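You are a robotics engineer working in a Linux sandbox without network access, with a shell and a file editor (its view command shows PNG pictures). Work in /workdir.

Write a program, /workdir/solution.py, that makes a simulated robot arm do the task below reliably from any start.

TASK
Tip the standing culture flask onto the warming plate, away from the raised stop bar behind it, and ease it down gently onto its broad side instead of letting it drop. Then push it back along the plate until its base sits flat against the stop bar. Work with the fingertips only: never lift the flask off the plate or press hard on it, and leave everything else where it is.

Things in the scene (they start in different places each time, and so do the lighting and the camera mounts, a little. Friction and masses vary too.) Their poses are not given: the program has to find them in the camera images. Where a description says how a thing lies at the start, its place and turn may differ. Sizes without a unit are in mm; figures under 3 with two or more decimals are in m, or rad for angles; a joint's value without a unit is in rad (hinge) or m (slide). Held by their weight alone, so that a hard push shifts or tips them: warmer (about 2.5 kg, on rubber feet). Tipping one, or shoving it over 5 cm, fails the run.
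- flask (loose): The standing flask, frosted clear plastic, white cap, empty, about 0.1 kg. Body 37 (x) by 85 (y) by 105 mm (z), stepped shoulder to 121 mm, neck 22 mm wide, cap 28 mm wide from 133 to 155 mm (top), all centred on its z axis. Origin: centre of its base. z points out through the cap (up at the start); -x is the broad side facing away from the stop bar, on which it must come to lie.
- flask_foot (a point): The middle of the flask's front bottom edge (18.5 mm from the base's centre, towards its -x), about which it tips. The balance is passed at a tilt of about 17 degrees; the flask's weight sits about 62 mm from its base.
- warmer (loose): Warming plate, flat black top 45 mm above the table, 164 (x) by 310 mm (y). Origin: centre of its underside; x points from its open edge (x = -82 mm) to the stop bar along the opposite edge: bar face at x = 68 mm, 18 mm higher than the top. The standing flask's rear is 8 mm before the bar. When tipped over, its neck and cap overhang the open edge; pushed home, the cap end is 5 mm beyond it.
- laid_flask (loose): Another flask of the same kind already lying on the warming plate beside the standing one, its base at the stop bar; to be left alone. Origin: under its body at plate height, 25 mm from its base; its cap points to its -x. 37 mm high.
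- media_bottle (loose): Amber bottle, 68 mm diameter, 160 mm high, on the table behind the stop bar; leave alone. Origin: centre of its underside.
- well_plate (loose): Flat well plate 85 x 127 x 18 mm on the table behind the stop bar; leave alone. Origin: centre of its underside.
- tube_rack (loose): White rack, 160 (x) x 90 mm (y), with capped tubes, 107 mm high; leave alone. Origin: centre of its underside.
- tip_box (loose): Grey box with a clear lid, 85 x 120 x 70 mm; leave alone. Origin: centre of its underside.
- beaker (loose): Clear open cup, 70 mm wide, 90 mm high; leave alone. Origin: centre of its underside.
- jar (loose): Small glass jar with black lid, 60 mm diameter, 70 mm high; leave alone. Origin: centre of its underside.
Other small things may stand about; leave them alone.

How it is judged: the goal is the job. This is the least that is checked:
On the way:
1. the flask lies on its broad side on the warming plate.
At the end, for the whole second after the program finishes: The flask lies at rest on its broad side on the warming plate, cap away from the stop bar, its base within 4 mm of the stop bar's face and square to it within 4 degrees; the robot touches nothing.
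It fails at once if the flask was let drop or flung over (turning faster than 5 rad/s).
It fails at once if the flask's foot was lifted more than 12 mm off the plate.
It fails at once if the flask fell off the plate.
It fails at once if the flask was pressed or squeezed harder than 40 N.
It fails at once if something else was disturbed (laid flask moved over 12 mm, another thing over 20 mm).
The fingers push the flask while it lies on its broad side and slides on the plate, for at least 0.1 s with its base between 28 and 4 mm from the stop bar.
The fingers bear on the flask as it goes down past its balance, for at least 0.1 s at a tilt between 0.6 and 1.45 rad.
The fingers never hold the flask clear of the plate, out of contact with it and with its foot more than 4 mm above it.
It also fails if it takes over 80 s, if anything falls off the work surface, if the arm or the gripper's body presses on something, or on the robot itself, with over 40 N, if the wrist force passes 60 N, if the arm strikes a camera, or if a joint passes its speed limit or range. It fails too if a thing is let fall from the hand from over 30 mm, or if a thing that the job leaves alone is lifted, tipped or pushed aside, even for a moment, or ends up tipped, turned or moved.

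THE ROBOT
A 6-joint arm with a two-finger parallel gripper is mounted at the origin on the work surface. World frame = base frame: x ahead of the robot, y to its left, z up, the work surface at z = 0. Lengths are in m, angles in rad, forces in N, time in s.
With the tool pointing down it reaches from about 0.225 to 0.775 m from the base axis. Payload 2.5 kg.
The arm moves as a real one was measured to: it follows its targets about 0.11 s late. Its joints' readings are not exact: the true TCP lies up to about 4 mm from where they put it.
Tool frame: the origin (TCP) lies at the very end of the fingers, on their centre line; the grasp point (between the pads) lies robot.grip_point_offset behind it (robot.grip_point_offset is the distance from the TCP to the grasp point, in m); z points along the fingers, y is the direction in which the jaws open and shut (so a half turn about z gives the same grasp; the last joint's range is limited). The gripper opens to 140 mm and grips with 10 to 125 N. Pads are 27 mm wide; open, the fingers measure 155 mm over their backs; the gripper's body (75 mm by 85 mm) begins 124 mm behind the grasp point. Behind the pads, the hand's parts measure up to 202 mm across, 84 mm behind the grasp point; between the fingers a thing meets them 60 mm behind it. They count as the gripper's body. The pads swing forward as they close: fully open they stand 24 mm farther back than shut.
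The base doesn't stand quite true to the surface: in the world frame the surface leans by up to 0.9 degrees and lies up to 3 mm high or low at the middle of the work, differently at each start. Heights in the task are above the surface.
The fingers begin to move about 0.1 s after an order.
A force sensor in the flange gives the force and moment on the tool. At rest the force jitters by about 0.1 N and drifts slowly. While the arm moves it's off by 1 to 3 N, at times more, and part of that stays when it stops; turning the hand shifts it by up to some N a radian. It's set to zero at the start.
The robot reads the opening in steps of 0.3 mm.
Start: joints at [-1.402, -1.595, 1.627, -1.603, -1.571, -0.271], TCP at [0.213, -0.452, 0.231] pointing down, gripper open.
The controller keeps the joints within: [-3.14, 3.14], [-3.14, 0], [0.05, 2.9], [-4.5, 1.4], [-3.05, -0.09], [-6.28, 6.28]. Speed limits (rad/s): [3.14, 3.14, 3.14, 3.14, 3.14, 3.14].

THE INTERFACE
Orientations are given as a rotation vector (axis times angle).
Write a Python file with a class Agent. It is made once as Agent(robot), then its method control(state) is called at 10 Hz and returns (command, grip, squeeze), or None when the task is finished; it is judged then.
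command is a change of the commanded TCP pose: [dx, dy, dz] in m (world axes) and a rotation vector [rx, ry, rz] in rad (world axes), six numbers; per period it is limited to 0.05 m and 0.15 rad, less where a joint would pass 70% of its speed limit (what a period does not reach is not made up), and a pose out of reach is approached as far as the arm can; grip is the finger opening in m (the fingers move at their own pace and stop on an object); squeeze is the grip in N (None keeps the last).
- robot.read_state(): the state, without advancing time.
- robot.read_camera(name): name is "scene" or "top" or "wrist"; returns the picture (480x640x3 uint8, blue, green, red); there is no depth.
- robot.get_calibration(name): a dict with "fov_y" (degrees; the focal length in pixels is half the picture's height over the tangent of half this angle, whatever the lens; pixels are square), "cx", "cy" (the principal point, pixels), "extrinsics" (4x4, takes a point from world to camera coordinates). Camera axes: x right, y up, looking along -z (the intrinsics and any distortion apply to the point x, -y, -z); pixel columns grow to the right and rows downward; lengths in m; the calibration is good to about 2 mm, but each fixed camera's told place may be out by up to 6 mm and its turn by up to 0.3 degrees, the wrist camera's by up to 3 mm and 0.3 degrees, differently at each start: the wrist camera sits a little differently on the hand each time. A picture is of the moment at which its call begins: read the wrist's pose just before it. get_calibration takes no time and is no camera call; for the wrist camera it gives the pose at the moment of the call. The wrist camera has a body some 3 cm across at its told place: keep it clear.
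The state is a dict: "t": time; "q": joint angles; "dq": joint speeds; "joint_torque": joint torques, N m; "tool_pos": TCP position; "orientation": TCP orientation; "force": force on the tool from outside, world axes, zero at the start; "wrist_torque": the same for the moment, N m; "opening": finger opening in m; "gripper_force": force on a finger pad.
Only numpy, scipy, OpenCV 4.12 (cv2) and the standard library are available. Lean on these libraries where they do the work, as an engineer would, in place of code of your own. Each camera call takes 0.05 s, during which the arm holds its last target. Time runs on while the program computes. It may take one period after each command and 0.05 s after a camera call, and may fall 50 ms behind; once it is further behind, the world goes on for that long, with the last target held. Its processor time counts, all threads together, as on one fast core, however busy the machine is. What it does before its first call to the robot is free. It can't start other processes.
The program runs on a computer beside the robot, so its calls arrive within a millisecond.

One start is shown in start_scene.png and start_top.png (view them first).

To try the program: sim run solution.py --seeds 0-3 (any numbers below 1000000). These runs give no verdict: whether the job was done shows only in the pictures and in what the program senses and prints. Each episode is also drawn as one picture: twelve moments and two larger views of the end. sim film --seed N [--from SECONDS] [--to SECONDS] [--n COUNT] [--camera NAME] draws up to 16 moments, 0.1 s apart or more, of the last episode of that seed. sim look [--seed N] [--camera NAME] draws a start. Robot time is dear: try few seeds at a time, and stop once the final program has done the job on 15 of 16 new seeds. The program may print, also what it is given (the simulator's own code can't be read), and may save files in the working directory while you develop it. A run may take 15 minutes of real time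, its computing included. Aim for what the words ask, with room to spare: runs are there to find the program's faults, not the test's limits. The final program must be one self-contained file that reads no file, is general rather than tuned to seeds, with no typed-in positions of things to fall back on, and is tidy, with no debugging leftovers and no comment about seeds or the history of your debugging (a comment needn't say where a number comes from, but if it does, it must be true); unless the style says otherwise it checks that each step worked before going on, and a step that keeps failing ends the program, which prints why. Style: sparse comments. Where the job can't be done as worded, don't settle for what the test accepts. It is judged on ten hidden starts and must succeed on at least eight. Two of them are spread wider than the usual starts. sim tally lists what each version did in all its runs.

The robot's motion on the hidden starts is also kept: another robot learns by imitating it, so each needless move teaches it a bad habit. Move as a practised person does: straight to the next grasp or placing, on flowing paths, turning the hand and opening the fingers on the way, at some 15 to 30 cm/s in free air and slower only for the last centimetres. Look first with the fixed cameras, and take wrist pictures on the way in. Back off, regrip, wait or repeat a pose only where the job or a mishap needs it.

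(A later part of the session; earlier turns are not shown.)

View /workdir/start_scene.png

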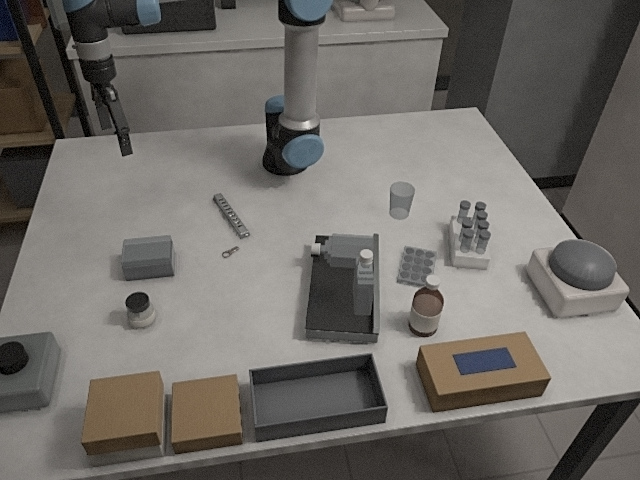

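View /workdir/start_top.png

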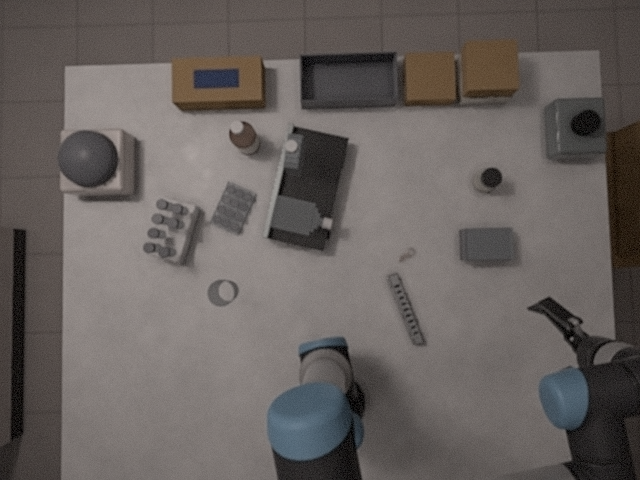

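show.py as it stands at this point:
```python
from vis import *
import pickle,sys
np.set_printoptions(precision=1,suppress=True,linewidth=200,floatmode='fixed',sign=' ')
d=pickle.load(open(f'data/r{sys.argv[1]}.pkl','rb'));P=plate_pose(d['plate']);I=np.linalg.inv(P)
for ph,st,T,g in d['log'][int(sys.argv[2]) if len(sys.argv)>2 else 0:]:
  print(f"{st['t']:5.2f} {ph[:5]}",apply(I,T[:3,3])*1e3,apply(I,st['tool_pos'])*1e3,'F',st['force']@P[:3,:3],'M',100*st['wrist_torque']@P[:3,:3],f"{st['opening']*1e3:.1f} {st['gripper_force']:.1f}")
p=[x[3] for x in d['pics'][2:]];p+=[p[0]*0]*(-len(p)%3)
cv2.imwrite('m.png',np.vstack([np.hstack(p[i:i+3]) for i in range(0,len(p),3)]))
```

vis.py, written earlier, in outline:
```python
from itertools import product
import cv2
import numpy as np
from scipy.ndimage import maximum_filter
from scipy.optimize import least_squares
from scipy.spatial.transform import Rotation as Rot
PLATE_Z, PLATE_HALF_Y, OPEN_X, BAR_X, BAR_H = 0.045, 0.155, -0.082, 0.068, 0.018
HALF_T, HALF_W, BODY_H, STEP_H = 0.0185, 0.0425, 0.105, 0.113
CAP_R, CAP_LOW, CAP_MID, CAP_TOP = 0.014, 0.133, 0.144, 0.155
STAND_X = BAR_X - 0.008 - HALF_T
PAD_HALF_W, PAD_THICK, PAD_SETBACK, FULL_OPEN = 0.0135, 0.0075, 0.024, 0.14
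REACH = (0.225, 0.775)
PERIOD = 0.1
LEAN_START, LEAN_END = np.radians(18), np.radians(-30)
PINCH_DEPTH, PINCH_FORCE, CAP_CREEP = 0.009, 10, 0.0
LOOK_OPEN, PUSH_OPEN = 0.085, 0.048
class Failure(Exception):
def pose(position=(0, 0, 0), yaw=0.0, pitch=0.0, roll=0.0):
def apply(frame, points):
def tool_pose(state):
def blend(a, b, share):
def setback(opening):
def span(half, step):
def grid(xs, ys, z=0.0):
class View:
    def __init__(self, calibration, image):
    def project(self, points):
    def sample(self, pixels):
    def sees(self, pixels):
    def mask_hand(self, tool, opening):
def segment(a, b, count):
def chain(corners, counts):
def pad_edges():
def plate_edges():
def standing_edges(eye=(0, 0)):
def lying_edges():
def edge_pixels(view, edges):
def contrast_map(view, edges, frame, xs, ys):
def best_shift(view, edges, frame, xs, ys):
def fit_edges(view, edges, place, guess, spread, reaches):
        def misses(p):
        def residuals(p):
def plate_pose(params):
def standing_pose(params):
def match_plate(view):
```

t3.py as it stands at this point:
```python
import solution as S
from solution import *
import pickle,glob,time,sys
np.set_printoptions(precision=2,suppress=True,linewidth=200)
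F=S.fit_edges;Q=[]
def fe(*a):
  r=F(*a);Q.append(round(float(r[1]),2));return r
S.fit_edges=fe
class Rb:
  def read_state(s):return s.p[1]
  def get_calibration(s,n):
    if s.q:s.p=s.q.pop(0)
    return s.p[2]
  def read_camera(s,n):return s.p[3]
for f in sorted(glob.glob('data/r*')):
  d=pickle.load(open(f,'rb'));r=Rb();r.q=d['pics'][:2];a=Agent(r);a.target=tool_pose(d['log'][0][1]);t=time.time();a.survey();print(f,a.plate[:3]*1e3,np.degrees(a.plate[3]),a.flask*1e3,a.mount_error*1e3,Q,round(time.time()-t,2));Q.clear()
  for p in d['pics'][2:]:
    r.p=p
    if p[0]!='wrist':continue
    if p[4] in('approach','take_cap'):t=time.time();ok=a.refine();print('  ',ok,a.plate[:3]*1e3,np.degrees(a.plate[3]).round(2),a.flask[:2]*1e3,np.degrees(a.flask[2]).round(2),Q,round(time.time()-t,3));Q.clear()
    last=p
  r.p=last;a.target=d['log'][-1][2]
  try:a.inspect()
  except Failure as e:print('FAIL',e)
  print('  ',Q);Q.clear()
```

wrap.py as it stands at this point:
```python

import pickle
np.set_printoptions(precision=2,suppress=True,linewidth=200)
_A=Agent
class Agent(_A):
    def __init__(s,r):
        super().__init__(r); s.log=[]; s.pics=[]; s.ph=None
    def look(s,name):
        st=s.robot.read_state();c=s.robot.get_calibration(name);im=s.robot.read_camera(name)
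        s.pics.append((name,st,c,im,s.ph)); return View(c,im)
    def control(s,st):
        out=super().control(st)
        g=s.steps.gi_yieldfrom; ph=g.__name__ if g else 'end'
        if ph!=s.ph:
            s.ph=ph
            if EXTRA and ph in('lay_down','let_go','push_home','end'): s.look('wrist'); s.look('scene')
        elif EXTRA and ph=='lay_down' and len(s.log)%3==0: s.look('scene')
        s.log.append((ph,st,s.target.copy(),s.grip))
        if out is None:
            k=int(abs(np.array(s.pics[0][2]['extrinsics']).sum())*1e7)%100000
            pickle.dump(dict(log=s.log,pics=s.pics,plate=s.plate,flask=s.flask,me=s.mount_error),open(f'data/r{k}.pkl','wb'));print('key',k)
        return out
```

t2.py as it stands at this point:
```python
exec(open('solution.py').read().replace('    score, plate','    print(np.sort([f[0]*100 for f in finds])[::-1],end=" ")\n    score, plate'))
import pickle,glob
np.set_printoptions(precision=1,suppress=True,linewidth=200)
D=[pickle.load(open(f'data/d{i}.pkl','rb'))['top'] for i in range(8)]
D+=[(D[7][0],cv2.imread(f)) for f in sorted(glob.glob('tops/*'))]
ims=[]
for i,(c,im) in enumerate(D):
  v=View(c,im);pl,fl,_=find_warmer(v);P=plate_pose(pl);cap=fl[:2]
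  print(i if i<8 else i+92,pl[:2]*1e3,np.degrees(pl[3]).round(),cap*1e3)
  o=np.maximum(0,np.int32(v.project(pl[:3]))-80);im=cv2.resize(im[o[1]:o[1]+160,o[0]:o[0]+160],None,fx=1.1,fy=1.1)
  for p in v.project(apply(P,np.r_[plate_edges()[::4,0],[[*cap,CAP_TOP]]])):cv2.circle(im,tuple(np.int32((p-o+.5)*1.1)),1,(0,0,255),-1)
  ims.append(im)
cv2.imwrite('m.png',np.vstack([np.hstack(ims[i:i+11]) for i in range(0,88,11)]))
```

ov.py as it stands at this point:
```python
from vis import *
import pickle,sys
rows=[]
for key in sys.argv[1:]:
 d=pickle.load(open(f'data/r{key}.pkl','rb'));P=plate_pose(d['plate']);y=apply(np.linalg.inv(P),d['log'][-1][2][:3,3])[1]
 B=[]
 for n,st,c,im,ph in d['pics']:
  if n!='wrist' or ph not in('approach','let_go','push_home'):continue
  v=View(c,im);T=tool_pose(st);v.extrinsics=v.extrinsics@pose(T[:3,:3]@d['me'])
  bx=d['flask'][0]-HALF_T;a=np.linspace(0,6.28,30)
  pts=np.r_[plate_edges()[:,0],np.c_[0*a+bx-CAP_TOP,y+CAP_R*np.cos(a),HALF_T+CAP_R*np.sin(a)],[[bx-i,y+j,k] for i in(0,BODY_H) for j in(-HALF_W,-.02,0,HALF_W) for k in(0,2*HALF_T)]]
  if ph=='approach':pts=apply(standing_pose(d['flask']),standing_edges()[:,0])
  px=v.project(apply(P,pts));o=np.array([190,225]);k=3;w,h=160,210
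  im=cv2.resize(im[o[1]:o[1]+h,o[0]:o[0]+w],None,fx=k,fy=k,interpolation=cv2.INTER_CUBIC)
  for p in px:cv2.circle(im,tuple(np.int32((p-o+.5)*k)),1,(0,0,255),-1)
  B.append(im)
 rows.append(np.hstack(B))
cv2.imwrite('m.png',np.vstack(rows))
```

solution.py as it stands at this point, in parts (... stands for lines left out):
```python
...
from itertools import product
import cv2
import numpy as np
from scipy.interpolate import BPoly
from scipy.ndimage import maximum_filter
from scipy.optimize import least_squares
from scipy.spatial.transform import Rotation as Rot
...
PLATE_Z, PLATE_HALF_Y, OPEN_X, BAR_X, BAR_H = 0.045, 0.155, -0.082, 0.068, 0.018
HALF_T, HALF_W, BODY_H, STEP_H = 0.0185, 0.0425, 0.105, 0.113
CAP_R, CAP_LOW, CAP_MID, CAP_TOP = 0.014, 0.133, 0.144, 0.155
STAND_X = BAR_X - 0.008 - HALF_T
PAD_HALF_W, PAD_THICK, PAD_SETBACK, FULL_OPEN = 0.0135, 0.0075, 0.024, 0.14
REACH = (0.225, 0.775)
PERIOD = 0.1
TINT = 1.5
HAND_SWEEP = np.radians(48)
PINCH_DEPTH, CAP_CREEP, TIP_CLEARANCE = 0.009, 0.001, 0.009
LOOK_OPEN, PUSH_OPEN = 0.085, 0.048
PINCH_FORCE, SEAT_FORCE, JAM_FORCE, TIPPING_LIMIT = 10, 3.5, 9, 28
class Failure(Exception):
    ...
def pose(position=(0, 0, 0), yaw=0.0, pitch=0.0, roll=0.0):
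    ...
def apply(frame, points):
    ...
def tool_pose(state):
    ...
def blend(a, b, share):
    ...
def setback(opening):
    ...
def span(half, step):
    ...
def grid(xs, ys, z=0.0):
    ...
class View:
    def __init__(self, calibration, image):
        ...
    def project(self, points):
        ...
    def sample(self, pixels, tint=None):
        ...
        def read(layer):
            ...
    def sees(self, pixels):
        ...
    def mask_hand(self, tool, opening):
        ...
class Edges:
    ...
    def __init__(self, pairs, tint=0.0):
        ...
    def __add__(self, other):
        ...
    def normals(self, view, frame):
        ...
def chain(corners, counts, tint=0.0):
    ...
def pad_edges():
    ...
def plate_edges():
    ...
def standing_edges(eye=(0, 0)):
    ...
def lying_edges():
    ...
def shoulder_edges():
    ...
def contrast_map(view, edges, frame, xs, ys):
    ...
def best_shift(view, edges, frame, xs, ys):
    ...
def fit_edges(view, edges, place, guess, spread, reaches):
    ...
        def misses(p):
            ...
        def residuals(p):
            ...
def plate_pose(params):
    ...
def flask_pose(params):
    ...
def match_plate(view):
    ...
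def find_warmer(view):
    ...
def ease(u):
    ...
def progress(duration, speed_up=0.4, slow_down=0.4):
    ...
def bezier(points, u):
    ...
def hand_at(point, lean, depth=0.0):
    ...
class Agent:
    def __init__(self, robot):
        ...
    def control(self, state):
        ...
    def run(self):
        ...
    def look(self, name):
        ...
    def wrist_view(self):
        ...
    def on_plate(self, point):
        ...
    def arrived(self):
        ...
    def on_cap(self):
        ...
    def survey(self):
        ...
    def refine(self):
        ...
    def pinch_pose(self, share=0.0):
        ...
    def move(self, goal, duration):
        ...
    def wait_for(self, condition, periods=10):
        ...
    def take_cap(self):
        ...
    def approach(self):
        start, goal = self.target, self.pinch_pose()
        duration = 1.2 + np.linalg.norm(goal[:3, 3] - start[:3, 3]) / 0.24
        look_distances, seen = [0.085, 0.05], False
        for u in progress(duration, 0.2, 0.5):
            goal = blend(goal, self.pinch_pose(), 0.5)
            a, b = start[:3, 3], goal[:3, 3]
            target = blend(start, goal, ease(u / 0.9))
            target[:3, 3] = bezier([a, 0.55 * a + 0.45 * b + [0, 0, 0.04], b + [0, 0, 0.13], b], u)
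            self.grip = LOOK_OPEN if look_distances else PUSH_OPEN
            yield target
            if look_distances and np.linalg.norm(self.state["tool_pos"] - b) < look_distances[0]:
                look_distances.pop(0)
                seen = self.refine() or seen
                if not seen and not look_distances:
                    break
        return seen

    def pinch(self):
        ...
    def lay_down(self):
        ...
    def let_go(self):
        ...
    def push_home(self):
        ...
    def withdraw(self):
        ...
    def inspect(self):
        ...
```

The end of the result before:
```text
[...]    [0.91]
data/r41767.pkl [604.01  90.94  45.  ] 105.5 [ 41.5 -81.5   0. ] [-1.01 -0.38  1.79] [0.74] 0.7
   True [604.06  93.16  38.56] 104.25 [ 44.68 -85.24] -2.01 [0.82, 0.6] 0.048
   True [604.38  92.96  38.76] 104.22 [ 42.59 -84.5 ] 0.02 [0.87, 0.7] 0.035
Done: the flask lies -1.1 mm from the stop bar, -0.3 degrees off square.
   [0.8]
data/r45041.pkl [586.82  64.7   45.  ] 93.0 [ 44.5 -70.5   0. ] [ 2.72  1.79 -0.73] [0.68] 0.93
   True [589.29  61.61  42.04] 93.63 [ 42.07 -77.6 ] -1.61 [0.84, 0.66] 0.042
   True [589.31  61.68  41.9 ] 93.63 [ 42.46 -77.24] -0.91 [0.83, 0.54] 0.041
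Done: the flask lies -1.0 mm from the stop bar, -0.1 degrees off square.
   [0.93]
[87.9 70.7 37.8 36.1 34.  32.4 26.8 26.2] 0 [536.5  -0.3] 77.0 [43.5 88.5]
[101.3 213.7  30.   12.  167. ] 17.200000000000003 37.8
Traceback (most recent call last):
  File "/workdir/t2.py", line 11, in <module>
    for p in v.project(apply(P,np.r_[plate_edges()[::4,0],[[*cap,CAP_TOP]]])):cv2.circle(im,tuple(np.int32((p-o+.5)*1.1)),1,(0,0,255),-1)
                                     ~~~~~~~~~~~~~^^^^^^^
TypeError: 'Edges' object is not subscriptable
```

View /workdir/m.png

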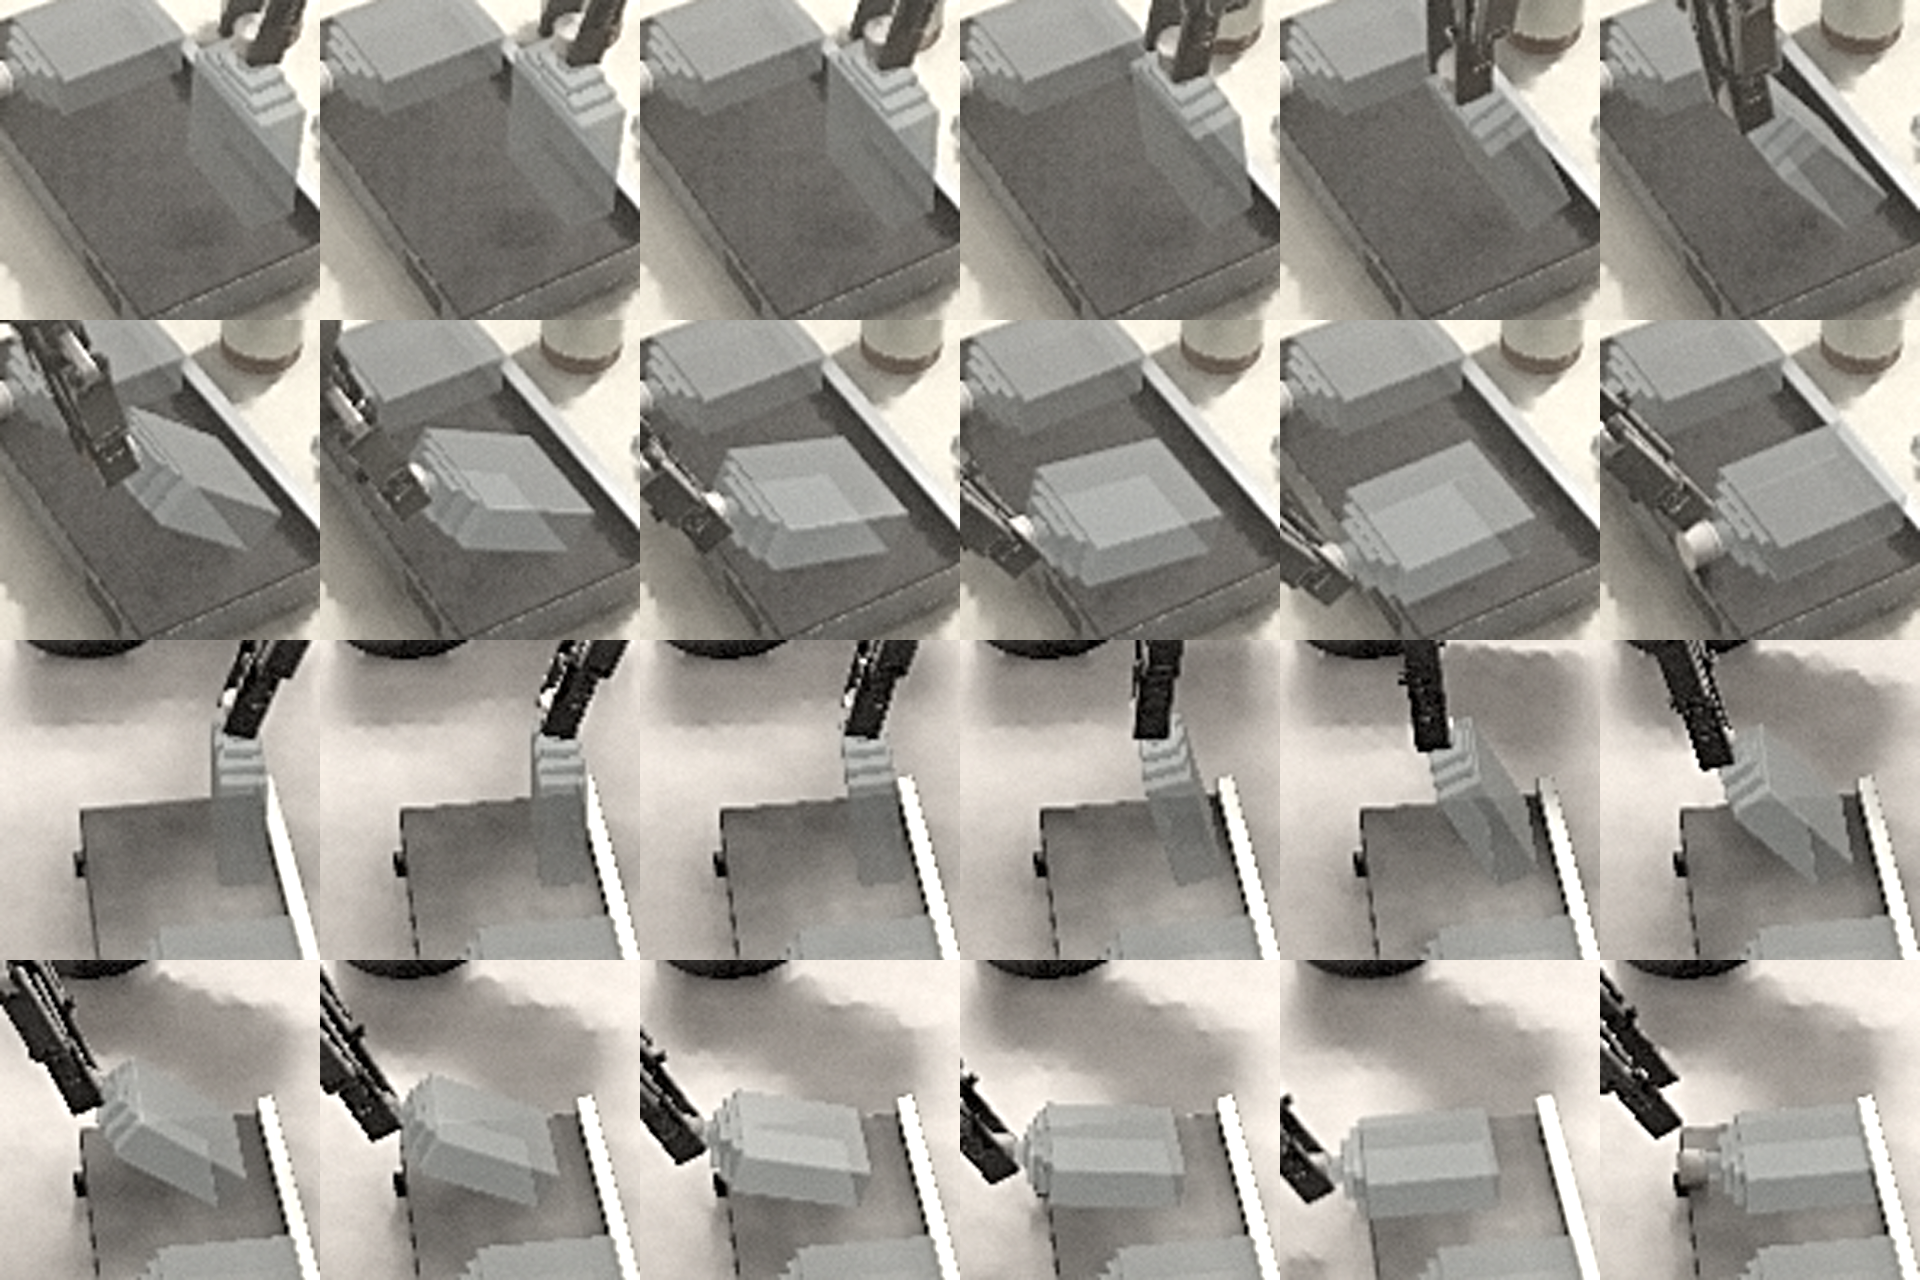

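```bash
cd /workdir; sed -i 's/plate_edges()\[::4,0\]/plate_edges().points[::4]/' t2.py; python3 t2.py > t2b.out; sort t2b.out | head -4
python3 - <<'E'
import re,numpy as np
g=lambda f:np.array([[float(x) for x in re.findall(r'-?\d+\.?\d*',l)] for l in open('/workdir/'+f)])
a,b=g('t2.out'),g('t2b.out');print(len(b),abs(a-b)[:,9:].max(0), (b[:,0]-b[:,1]).min(),b[:,2].max())
from solution import *
import pickle
A=[]
for k in(17518,24339,41767,45041):
  d=pickle.load(open(f'data/r{k}.pkl','rb'));P=plate_pose(d['plate']);y=apply(np.linalg.inv(P),d['log'][-1][2][:3,3])[1]
  n,st,c,im,ph=d['pics'][-2];v=View(c,im);v.extrinsics=v.extrinsics@pose(tool_pose(st)[:3,:3]@d['me']);o=np.array([160,170])
  im=cv2.resize(im[170:370,160:400],None,fx=4,fy=4,interpolation=cv2.INTER_CUBIC)
  for p in v.project(apply(P,np.r_[plate_edges().points,shoulder_edges().points+[BAR_X,y,0]])):cv2.circle(im,tuple(np.int32((p-o+.5)*4)),2,(0,0,255),-1)
  A.append(im)
cv2.imwrite('m.png',np.vstack([np.hstack(A[:2]),np.hstack(A[2:])]))
E
```

View /workdir/m.png

```text
[72.6 57.4 47.4 34.6 25.  23.1 15.2 15.1] 137 [604.1  71.3] 96.0 [ 40.5 -66.5]
[73.8 63.1 34.4 32.7 15.3 14.2 13.4 12.1] 100 [577.5 163.2] 78.0 [ 37.5 -67.5]
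[77.7 60.9 36.3 35.7 21.4 20.9 20.6 20.5] 118 [492.4 213.4] 88.0 [43.5 89.5]
[77.9 62.1 38.2 36.1 31.1 30.7 27.9 25.1] 7 [572.7 170.3] 83.0 [42.5 75.5]
88 [3.  3.5 2.  5.  4. ] 9.0 51.6
```

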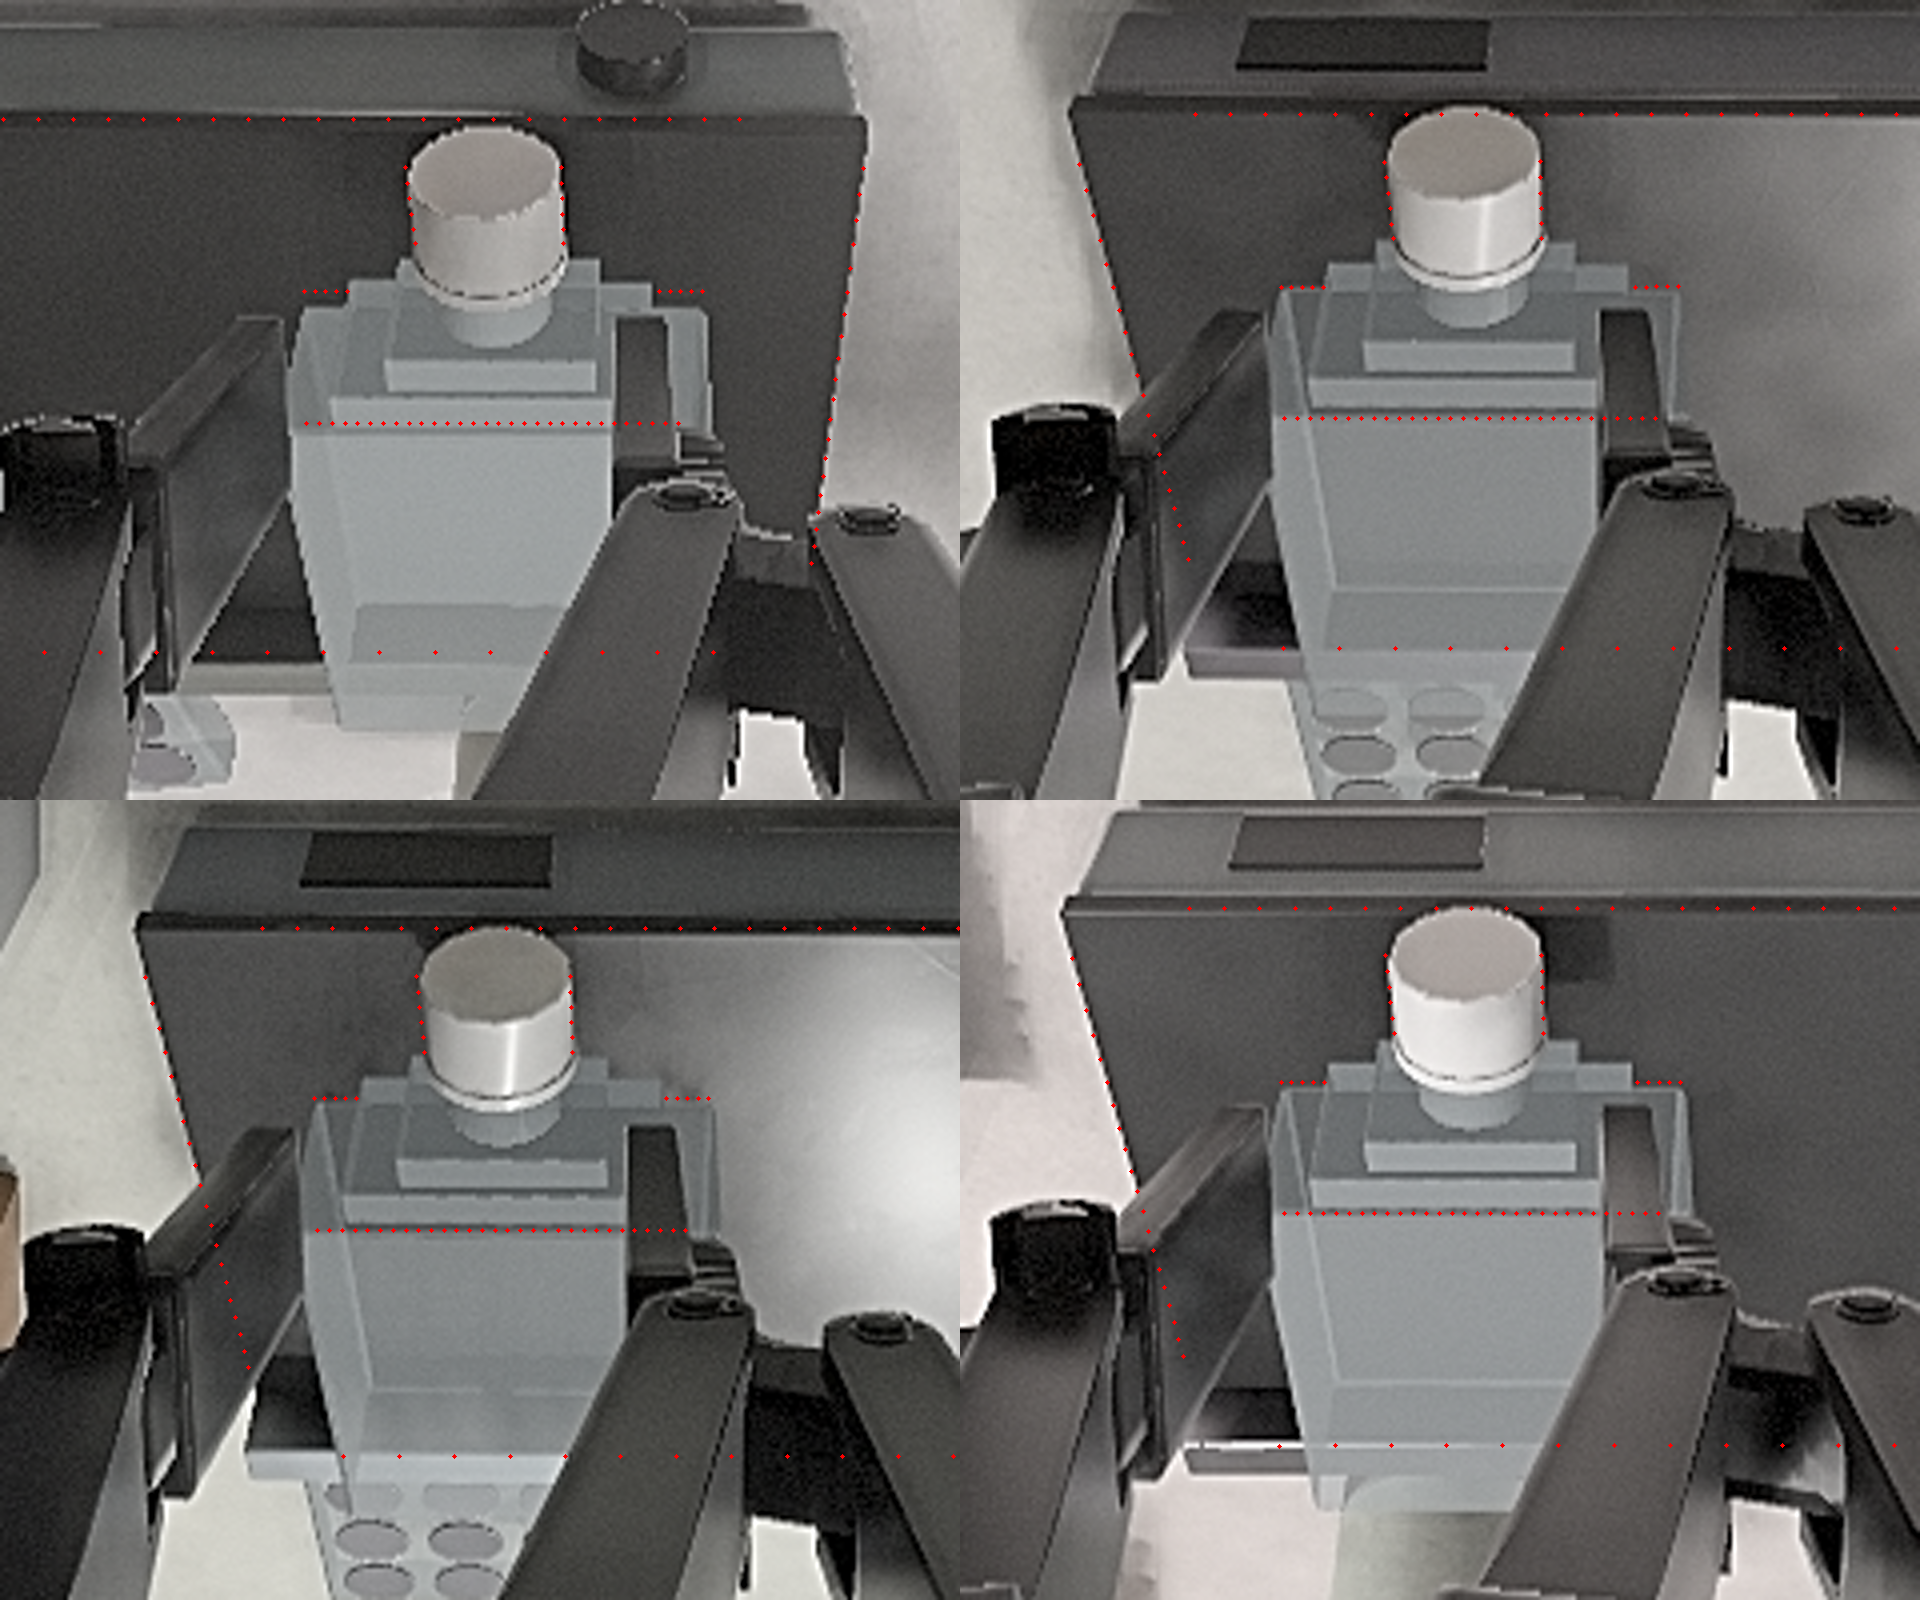

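```bash
cd /workdir; sed -i "/elif EXTRA and ph/d" wrap.py
(sed 's/\[18, 3\]/[3, 3]/' solution.py; echo EXTRA=1; cat wrap.py) > dev.py; sim run dev.py --seeds 142 | tee o1
(sed 's/seen = self.refine() or seen/seen = False/' solution.py; echo EXTRA=1; cat wrap.py) > dev2.py; sim run dev2.py --seeds 118 | tee o2
k1=$(awk '/key/{print $2}' o1); k2=$(awk '/key/{print $2}' o2); python3 show.py $k2 28 | cut -c1-130 | head -32;  python3 show.py $k1 34 | cut -c1-130; sed -i "s/from vis/from solution/; s/'approach'/'take_cap'/g; s/standing_pose/flask_pose/; s/_edges()\[:,0\]/_edges().points/g; s/ rows.append(np.hstack(B))/ rows.append(np.hstack((B[:1]+B)[-4:]))/" ov.py; python3 ov.py $k1 $k2; python3 t3.py | grep -A4 -E "r($k1|$k2)"
```

View /workdir/m.png

```text
seed 142: ran (12.62 s, 0.57 s of it while the program computed)
  peaks (forces smoothed over 0.04 s; joint_speed as a share of its limit): {'wrist_N': 8.87, 'joint_speed': 0.26}
  printed:
    Done: the flask lies -0.8 mm from the stop bar, 0.3 degrees off square.
    key 2052
seed 142 drawn, picture: /workdir/pics/film_15_142.png
1 run
seed 118: ran (14.09 s, 0.49 s of it while the program computed)
  peaks (forces smoothed over 0.04 s; joint_speed as a share of its limit): {'wrist_N': 9.64, 'joint_speed': 0.46}
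  printed:
    Done: the flask lies -3.2 mm from the stop bar, -0.0 degrees off square.
    key 52692
seed 118 drawn, picture: /workdir/pics/film_16_118.png
1 run
 3.39 take_ [ -6.6  92.5 196.0] [-34.5  95.5 204.9] F [-0.0  0.9  0.9] M [  2.9 -56.6   4.4] 85.1 0.0
 3.49 take_ [   4.2   91.2  190.9] [-19.9  93.9 200.7] F [-0.3 -1.2 -0.1] M [  3.3 -59.0   1.6] 85.1 0.0
 3.59 take_ [  13.2   90.1  185.5] [ -7.3  92.4 196.0] F [-0.4  0.4  0.1] M [  1.3 -59.2   2.5] 85.1 0.0
 3.69 take_ [  20.6   89.3  179.9] [   3.6   91.2  190.9] F [-0.2 -0.4  0.3] M [  4.8 -60.4   5.7] 85.1 0.0
 3.79 take_ [  26.5   88.6  174.2] [  12.7   90.1  185.5] F [ 1.2 -0.5 -1.0] M [  2.8 -60.0   0.8] 85.1 0.0
 3.89 take_ [  26.5   88.6  174.2] [  20.2   89.3  179.9] F [-0.3 -0.2 -0.8] M [  1.3 -60.9   3.0] 85.1 0.0
 3.99 take_ [  27.1   88.5  174.4] [  25.1   88.8  175.4] F [ 0.4 -0.5 -1.0] M [  2.3 -68.9   0.2] 85.1 0.0
 4.09 take_ [  28.7   88.3  174.9] [  26.4   88.6  174.3] F [-0.2 -0.4 -0.4] M [  2.7 -58.8   0.2] 85.1 0.0
 4.19 take_ [  31.0   88.0  175.5] [  27.3   88.5  174.5] F [ 0.0 -0.3 -0.1] M [  5.4 -56.6   0.6] 85.1 0.0
 4.29 take_ [  33.4   87.8  176.3] [  28.9   88.3  174.9] F [-0.5  0.4 -0.8] M [  0.5 -56.2  -0.7] 85.1 0.0
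 4.39 take_ [  35.9   87.5  177.0] [  31.0   88.0  175.6] F [-0.5 -0.6 -0.3] M [  4.5 -58.7   3.0] 85.1 0.0
 4.49 take_ [  38.2   87.2  177.6] [  33.4   87.8  176.2] F [-0.1 -0.5 -1.0] M [  0.7 -59.4   1.3] 85.1 0.0
 4.59 take_ [  39.8   87.0  178.1] [  35.8   87.5  176.9] F [-0.2  0.3 -0.1] M [  2.8 -57.4   0.8] 85.1 0.0
 4.69 take_ [  40.4   86.9  178.3] [  38.0   87.2  177.6] F [ 0.4  0.2 -0.5] M [  0.5 -58.4  -0.1] 85.1 0.0
 4.79 take_ [  40.3   86.9  177.1] [  39.6   87.0  178.0] F [-0.2  0.1 -0.8] M [ -0.3 -59.3   0.9] 85.1 0.0
 4.94 take_ [  40.2   86.6  173.8] [  40.3   86.9  178.0] F [-0.2 -0.3 -0.3] M [  0.6 -57.7  -0.1] 85.1 0.0
 5.04 take_ [  40.0   86.3  168.8] [  40.3   86.8  176.7] F [-0.0 -0.3 -0.1] M [  2.7 -57.6   2.2] 62.7 0.0
 5.14 take_ [  39.7   85.8  162.9] [  40.2   86.5  173.4] F [ 0.0  0.7  0.1] M [  0.7 -56.5   0.5] 48.1 0.0
 5.24 take_ [  39.5   85.4  156.9] [  40.0   86.2  168.6] F [-0.5 -0.1  0.9] M [  7.4 -58.4   2.7] 48.1 0.0
 5.34 take_ [  39.2   84.9  150.8] [  39.8   85.8  162.9] F [ 0.3  0.3  1.1] M [  9.3 -56.8  -1.2] 48.1 0.0
 5.44 take_ [  39.0   84.5  145.0] [  39.5   85.4  156.9] F [-1.4 -0.1 -0.3] M [  5.2 -58.1   4.6] 48.1 0.0
 5.54 take_ [  38.8   84.2  140.0] [  39.2   84.9  150.9] F [ 0.2  0.5  1.0] M [  6.8 -57.9   1.2] 48.1 0.0
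 5.64 take_ [  38.6   83.9  136.6] [  39.0   84.5  145.2] F [ 0.5 -0.3 -0.3] M [  4.0 -57.1  -1.6] 48.1 0.0
 5.74 take_ [  38.6   83.8  135.4] [  38.8   84.2  140.3] F [ 0.2 -0.9  0.2] M [  6.9 -55.9  -1.6] 48.1 0.0
 5.84 take_ [  38.6   83.8  135.4] [  38.6   84.0  137.1] F [-0.3  0.7 -0.1] M [  5.1 -57.8   0.9] 48.1 0.0
 5.94 take_ [  38.6   83.8  135.4] [  38.5   83.9  135.7] F [-0.5  0.1  0.2] M [  5.8 -58.6   2.4] 48.1 0.0
 6.04 lay_d [  37.8   83.8  135.5] [  38.6   83.8  135.5] F [-0.7 -1.7  3.2] M [-23.0 -25.7  11.8] 27.1 14.1
 6.24 lay_d [  35.4   83.6  135.8] [  38.5   83.8  135.5] F [ 0.2  0.1  1.5] M [  6.2 -53.3   2.8] 27.1 13.9
 6.34 lay_d [  31.4   83.3  136.1] [  37.5   83.7  135.5] F [ 1.4 -0.3  1.5] M [  8.6 -56.9  -0.7] 27.1 13.9
 6.44 lay_d [  26.0   83.0  136.3] [  35.1   83.6  135.7] F [-0.4 -0.2  0.1] M [  5.3 -55.7   0.7] 27.1 13.8
 6.54 lay_d [  19.4   82.5  136.3] [  31.2   83.3  136.0] F [-0.1 -1.1  0.3] M [  3.7 -54.7   2.2] 27.1 13.8
 6.64 lay_d [  11.6   82.0  135.9] [  25.8   83.0  136.2] F [ 0.5  0.8  0.4] M [  1.6 -53.8   0.6] 27.1 13.8
 4.17 take_ [ 42.5 -67.5 137.4] [ 42.2 -67.0 144.4] F [-0.4  0.2  0.5] M [  0.8 -11.1   1.9] 48.1 0.0
 4.27 take_ [ 42.5 -67.6 135.6] [ 42.4 -67.3 140.5] F [-0.8 -0.9  0.8] M [  3.8 -11.3   2.1] 48.1 0.0
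 4.37 take_ [ 42.5 -67.6 135.0] [ 42.5 -67.5 137.6] F [-0.5  0.1  0.3] M [  2.4 -10.1   1.0] 48.1 0.0
 4.47 take_ [ 42.5 -67.6 135.0] [ 42.5 -67.5 135.9] F [-0.8 -0.0  0.2] M [  4.4 -10.6   2.6] 48.1 0.0
 4.57 take_ [ 42.5 -67.6 135.0] [ 42.5 -67.5 135.1] F [-0.1 -0.3  0.8] M [ 3.9 -9.9  0.4] 48.1 0.0
 4.67 lay_d [ 41.7 -67.5 135.1] [ 42.5 -67.6 135.0] F [-0.3 -1.6  2.1] M [-16.4  -5.7   1.4] 27.1 14.1
 4.87 lay_d [ 39.3 -67.4 135.4] [ 42.4 -67.6 135.1] F [-0.4  0.4  0.6] M [  9.4 -15.1   1.5] 27.1 13.8
 4.97 lay_d [ 35.4 -67.3 135.8] [ 41.5 -67.5 135.2] F [ 0.5 -0.3  0.7] M [  9.7 -15.1   0.4] 27.1 13.8
 5.07 lay_d [ 30.0 -67.1 136.1] [ 39.2 -67.4 135.4] F [ 0.4 -1.3 -0.0] M [ 10.7 -14.0   1.1] 27.1 13.8
 5.17 lay_d [ 23.3 -66.8 136.2] [ 35.3 -67.3 135.8] F [ 0.2 -1.5  0.6] M [ 10.9 -10.0   2.9] 27.1 13.9
 5.27 lay_d [ 15.5 -66.5 135.9] [ 30.0 -67.1 136.0] F [ 0.5 -0.7  0.3] M [ 8.7 -6.2  0.4] 27.1 13.9
 5.37 lay_d [  6.8 -66.2 135.0] [ 23.3 -66.9 136.2] F [ 1.2 -0.1  3.3] M [ 9.2 -3.4 -1.1] 27.1 13.9
 5.47 lay_d [ -2.5 -65.8 133.4] [ 15.6 -66.6 135.9] F [ 1.7  0.9  3.6] M [10.1 -4.7 -1.4] 27.1 14.0
 5.57 lay_d [-12.2 -65.4 131.1] [  6.9 -66.3 135.1] F [ 1.7  0.4  4.1] M [ 10.9 -12.0  -1.5] 27.1 14.1
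 5.67 lay_d [-21.8 -65.2 128.0] [ -2.3 -66.0 133.6] F [ 0.6 -0.1  5.2] M [ 14.1 -10.2   0.9] 27.1 14.1
 5.77 lay_d [-31.2 -65.0 124.2] [-12.0 -65.6 131.3] F [-1.2  0.3  5.1] M [ 14.8   2.1   6.5] 27.1 14.1
 5.87 lay_d [-40.3 -64.9 119.7] [-21.6 -65.3 128.2] F [-0.3 -0.3  5.7] M [ 20.4  19.0   7.1] 27.1 14.1
 5.97 lay_d [-49.0 -65.0 114.5] [-31.1 -65.1 124.4] F [-1.3 -0.2  4.5] M [ 22.3  30.9   9.1] 27.1 14.1
 6.07 lay_d [-57.4 -65.1 108.6] [-40.2 -65.0 119.9] F [-1.7 -0.3  5.3] M [ 29.1  41.6  14.8] 27.1 14.1
 6.17 lay_d [-65.3 -65.4 102.2] [-49.0 -65.1 114.7] F [-1.1  1.1  3.7] M [ 27.9  50.4  13.9] 27.1 14.1
 6.27 lay_d [-72.6 -65.7  95.3] [-57.4 -65.2 108.8] F [-2.0  0.2  3.3] M [ 24.0  61.4  16.5] 27.1 14.1
 6.37 lay_d [-79.3 -66.0  88.1] [-65.3 -65.5 102.4] F [-2.4  0.9  4.1] M [ 25.1  73.1  16.3] 27.1 14.1
 6.47 lay_d [-85.3 -66.3  80.6] [-72.6 -65.7  95.5] F [-1.4  0.8  2.1] M [ 19.1  75.5  17.4] 27.1 14.0
 6.57 lay_d [-90.7 -66.6  72.9] [-79.3 -66.1  88.2] F [-1.6  0.9  2.8] M [ 19.5  82.8  14.3] 27.1 14.0
 6.67 lay_d [-95.3 -66.8  65.3] [-85.2 -66.3  80.7] F [-0.4  0.3  1.5] M [ 17.3  85.8  12.0] 27.1 14.0
 6.77 lay_d [-99.2 -66.8  57.8] [-90.5 -66.6  73.1] F [-1.8 -0.1  3.0] M [ 15.7  89.2  12.5] 27.1 14.0
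 6.87 lay_d [-102.5  -66.9   50.6] [-95.1 -66.8  65.5] F [-1.5 -1.2  1.1] M [ 12.6  88.7  13.7] 27.1 13.9
 6.97 lay_d [-105.3  -66.9   43.7] [-99.1 -66.8  58.0] F [-1.8 -1.0  2.5] M [ 13.9  91.4  13.1] 27.1 13.9
 7.07 lay_d [-107.4  -66.9   37.3] [-102.3  -66.8   50.7] F [-0.8 -0.4  2.1] M [ 12.7  92.2  12.2] 27.1 13.9
 7.17 lay_d [-109.1  -66.9   31.5] [-105.0  -66.8   43.9] F [ 0.4 -0.1  2.3] M [ 11.4  90.2  10.9] 27.1 13.9
 7.27 lay_d [-110.5  -66.9   26.3] [-107.2  -66.8   37.5] F [-0.6 -0.1  2.8] M [ 12.6  92.5  14.0] 27.1 13.9
 7.37 lay_d [-111.4  -66.9   21.7] [-108.9  -66.8   31.7] F [ 0.1  0.1  1.7] M [ 11.6  90.9  10.9] 27.1 13.9
 7.47 lay_d [-112.1  -66.9   18.0] [-110.3  -66.8   26.5] F [-0.2  0.3  2.8] M [ 12.1  93.5   9.8] 27.1 13.9
 7.57 lay_d [-112.6  -66.9   15.0] [-111.2  -66.8   22.0] F [-0.2 -0.3  2.5] M [ 12.1  91.6  13.9] 27.1 13.8
 7.67 lay_d [-112.9  -66.9   12.9] [-111.9  -66.8   18.2] F [-1.4  0.2  1.9] M [ 11.2  88.4  16.2] 27.1 13.8
 7.77 lay_d [-113.1  -66.9   11.6] [-112.4  -66.8   15.3] F [-0.9 -0.1  2.4] M [ 14.0  87.8  18.6] 27.1 13.8
 7.87 lay_d [-113.2  -66.9   11.1] [-112.7  -66.8   13.1] F [-0.7 -0.2  2.5] M [ 14.5  91.3  17.6] 27.1 13.8
 7.97 lay_d [-113.2  -66.9   11.1] [-112.9  -66.8   11.8] F [-1.3 -0.2  2.1] M [ 13.6  88.4  17.7] 27.1 13.8
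 8.07 let_g [-113.2  -66.9   11.1] [-113.0  -66.8   11.4] F [-1.0  0.2  4.1] M [ 22.7  51.1  25.0] 27.1 13.9
 8.27 let_g [-113.2  -66.9   11.1] [-113.0  -66.8   11.4] F [-0.4  0.0  4.6] M [ 24.7  47.0  27.9] 27.1 13.9
 8.37 push_ [-110.7  -66.9   11.5] [-113.2  -66.9   11.2] F [-1.2 -0.5  1.8] M [   6.0  141.3    5.2] 47.1 0.0
 8.57 push_ [-105.7  -66.9   13.5] [-112.6  -66.9   11.1] F [-1.9 -0.7  1.5] M [   5.5  143.3    6.4] 48.1 0.0
 8.67 push_ [-98.7 -66.9  17.2] [-110.2  -66.8   11.6] F [-1.9 -0.3  0.4] M [   3.4  144.8    6.3] 48.1 0.0
 8.77 push_ [-91.7 -66.9  18.5] [-105.3  -66.8   13.7] F [-1.6 -0.3  1.7] M [   6.6  144.7    7.1] 48.1 0.0
 8.87 push_ [-84.7 -66.9  18.5] [-98.8 -66.9  16.7] F [-3.0 -0.6  1.7] M [   5.6  137.6    8.1] 48.1 0.0
 8.97 push_ [-77.7 -66.9  18.5] [-91.9 -66.9  18.2] F [-2.4  0.3  1.2] M [   4.5  150.1    5.4] 48.1 0.1
 9.07 push_ [-70.7 -66.9  18.5] [-84.9 -66.9  18.5] F [-2.2  0.0  0.9] M [   4.0  156.9    5.1] 48.1 0.2
 9.17 push_ [-63.7 -66.9  18.5] [-77.9 -66.9  18.6] F [-1.8 -0.3  1.4] M [   5.4  154.7    6.4] 48.1 0.3
 9.27 push_ [-59.5 -66.9  18.5] [-70.9 -66.9  18.6] F [-1.7  0.5  2.2] M [   5.1  153.3    3.6] 48.1 0.4
 9.37 push_ [-57.0 -66.9  18.5] [-64.4 -66.9  18.6] F [-2.0 -0.7  1.2] M [   3.3  147.2    6.0] 48.1 0.4
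 9.47 push_ [-55.5 -66.9  18.5] [-60.0 -66.9  18.7] F [-2.4 -0.4  2.1] M [   4.6  148.3    4.6] 48.1 0.5
 9.57 push_ [-54.6 -66.9  18.5] [-57.4 -66.9  18.7] F [-2.6 -0.4  2.5] M [   5.5  148.2    6.1] 48.1 0.6
 9.67 push_ [-53.9 -66.9  18.5] [-55.8 -66.9  18.7] F [-2.7 -0.3  2.7] M [   5.2  147.4    4.1] 48.1 0.6
 9.77 push_ [-53.2 -66.9  18.5] [-54.8 -66.9  18.7] F [-2.8 -0.2  3.0] M [   3.6  145.1    2.4] 48.1 0.8
 9.87 push_ [-52.5 -66.9  18.5] [-54.1 -66.9  18.7] F [-2.8  0.4  3.0] M [   3.8  143.4    3.5] 48.1 0.8
 9.97 push_ [-51.8 -66.9  18.5] [-53.4 -66.9  18.7] F [-2.9 -0.2  2.8] M [   4.5  144.1    2.8] 48.1 0.8
10.07 push_ [-51.1 -66.9  18.5] [-52.9 -66.9  18.7] F [-5.0  0.3  3.9] M [   7.2  184.3    5.4] 48.1 2.1
10.17 withd [-53.1 -66.9  18.6] [-52.6 -66.8  18.7] F [-9.0  0.8  4.3] M [  16.6  253.1   13.2] 48.1 3.9
10.27 withd [-58.1 -66.9  19.5] [-52.7 -66.7  18.7] F [-7.3  0.9  3.3] M [  21.3  240.8   15.8] 48.1 3.1
10.37 withd [-64.4 -66.9  22.9] [-54.0 -66.8  19.0] F [-0.8 -0.4  1.2] M [   3.2  135.3    4.2] 48.1 0.0
10.47 withd [-70.3 -66.9  29.6] [-58.3 -66.9  20.1] F [-0.4 -0.9  0.7] M [   5.1  142.1    4.8] 48.1 0.0
10.57 withd [-75.5 -66.9  39.5] [-64.2 -66.9  23.6] F [-0.9 -0.2  1.5] M [   5.9  145.3    3.4] 48.1 0.0
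10.67 withd [-80.7 -66.8  52.8] [-70.1 -66.9  30.2] F [-0.9 -0.4  1.3] M [   4.6  146.4    4.4] 48.1 0.0
10.77 withd [-85.7 -66.8  67.4] [-75.5 -66.9  40.1] F [-1.1  0.4  0.5] M [   5.0  145.4    4.5] 48.1 0.0
10.87 withd [-89.6 -66.8  79.1] [-80.8 -67.0  52.9] F [-0.5 -0.8 -0.2] M [   3.8  140.8    7.5] 48.1 0.0
10.97 withd [-91.0 -66.8  83.5] [-85.7 -67.1  66.8] F [-0.2 -0.6  0.4] M [   3.4  136.5    5.3] 48.1 0.0
11.07 withd [-91.0 -66.8  83.5] [-89.4 -67.1  77.6] F [-1.7 -0.3  2.4] M [   5.3  132.8    9.7] 48.1 0.0
11.17 end [-91.0 -66.8  83.5] [-90.9 -67.0  82.4] F [-1.0 -0.0  1.6] M [   3.6  135.2    3.8] 48.1 0.0
data/r2052.pkl [601.08 -95.38  45.  ] 104.0 [ 38.5 -68.5   0. ] [-2.28  1.42 -1.2 ] [0.74] 1.46
   True [ 603.95 -102.44   37.84] 103.37 [ 43.3  -68.58] -2.43 [0.84, 0.54] 0.065
   True [ 604.   -102.63   37.98] 103.41 [ 42.96 -67.59] -2.26 [0.82, 0.46] 0.058
Done: the flask lies -1.2 mm from the stop bar, 0.0 degrees off square.
   [0.73]
--
data/r52692.pkl [483.98 218.64  45.  ] 84.5 [45.5 84.5  0. ] [ 0.21 -0.33  0.12] [0.68] 1.19
   True [484.05 217.02  42.04] 81.82 [41.35 84.01] 3.91 [0.9, 0.8] 0.054
Done: the flask lies -3.7 mm from the stop bar, -0.4 degrees off square.
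   [0.9]
```

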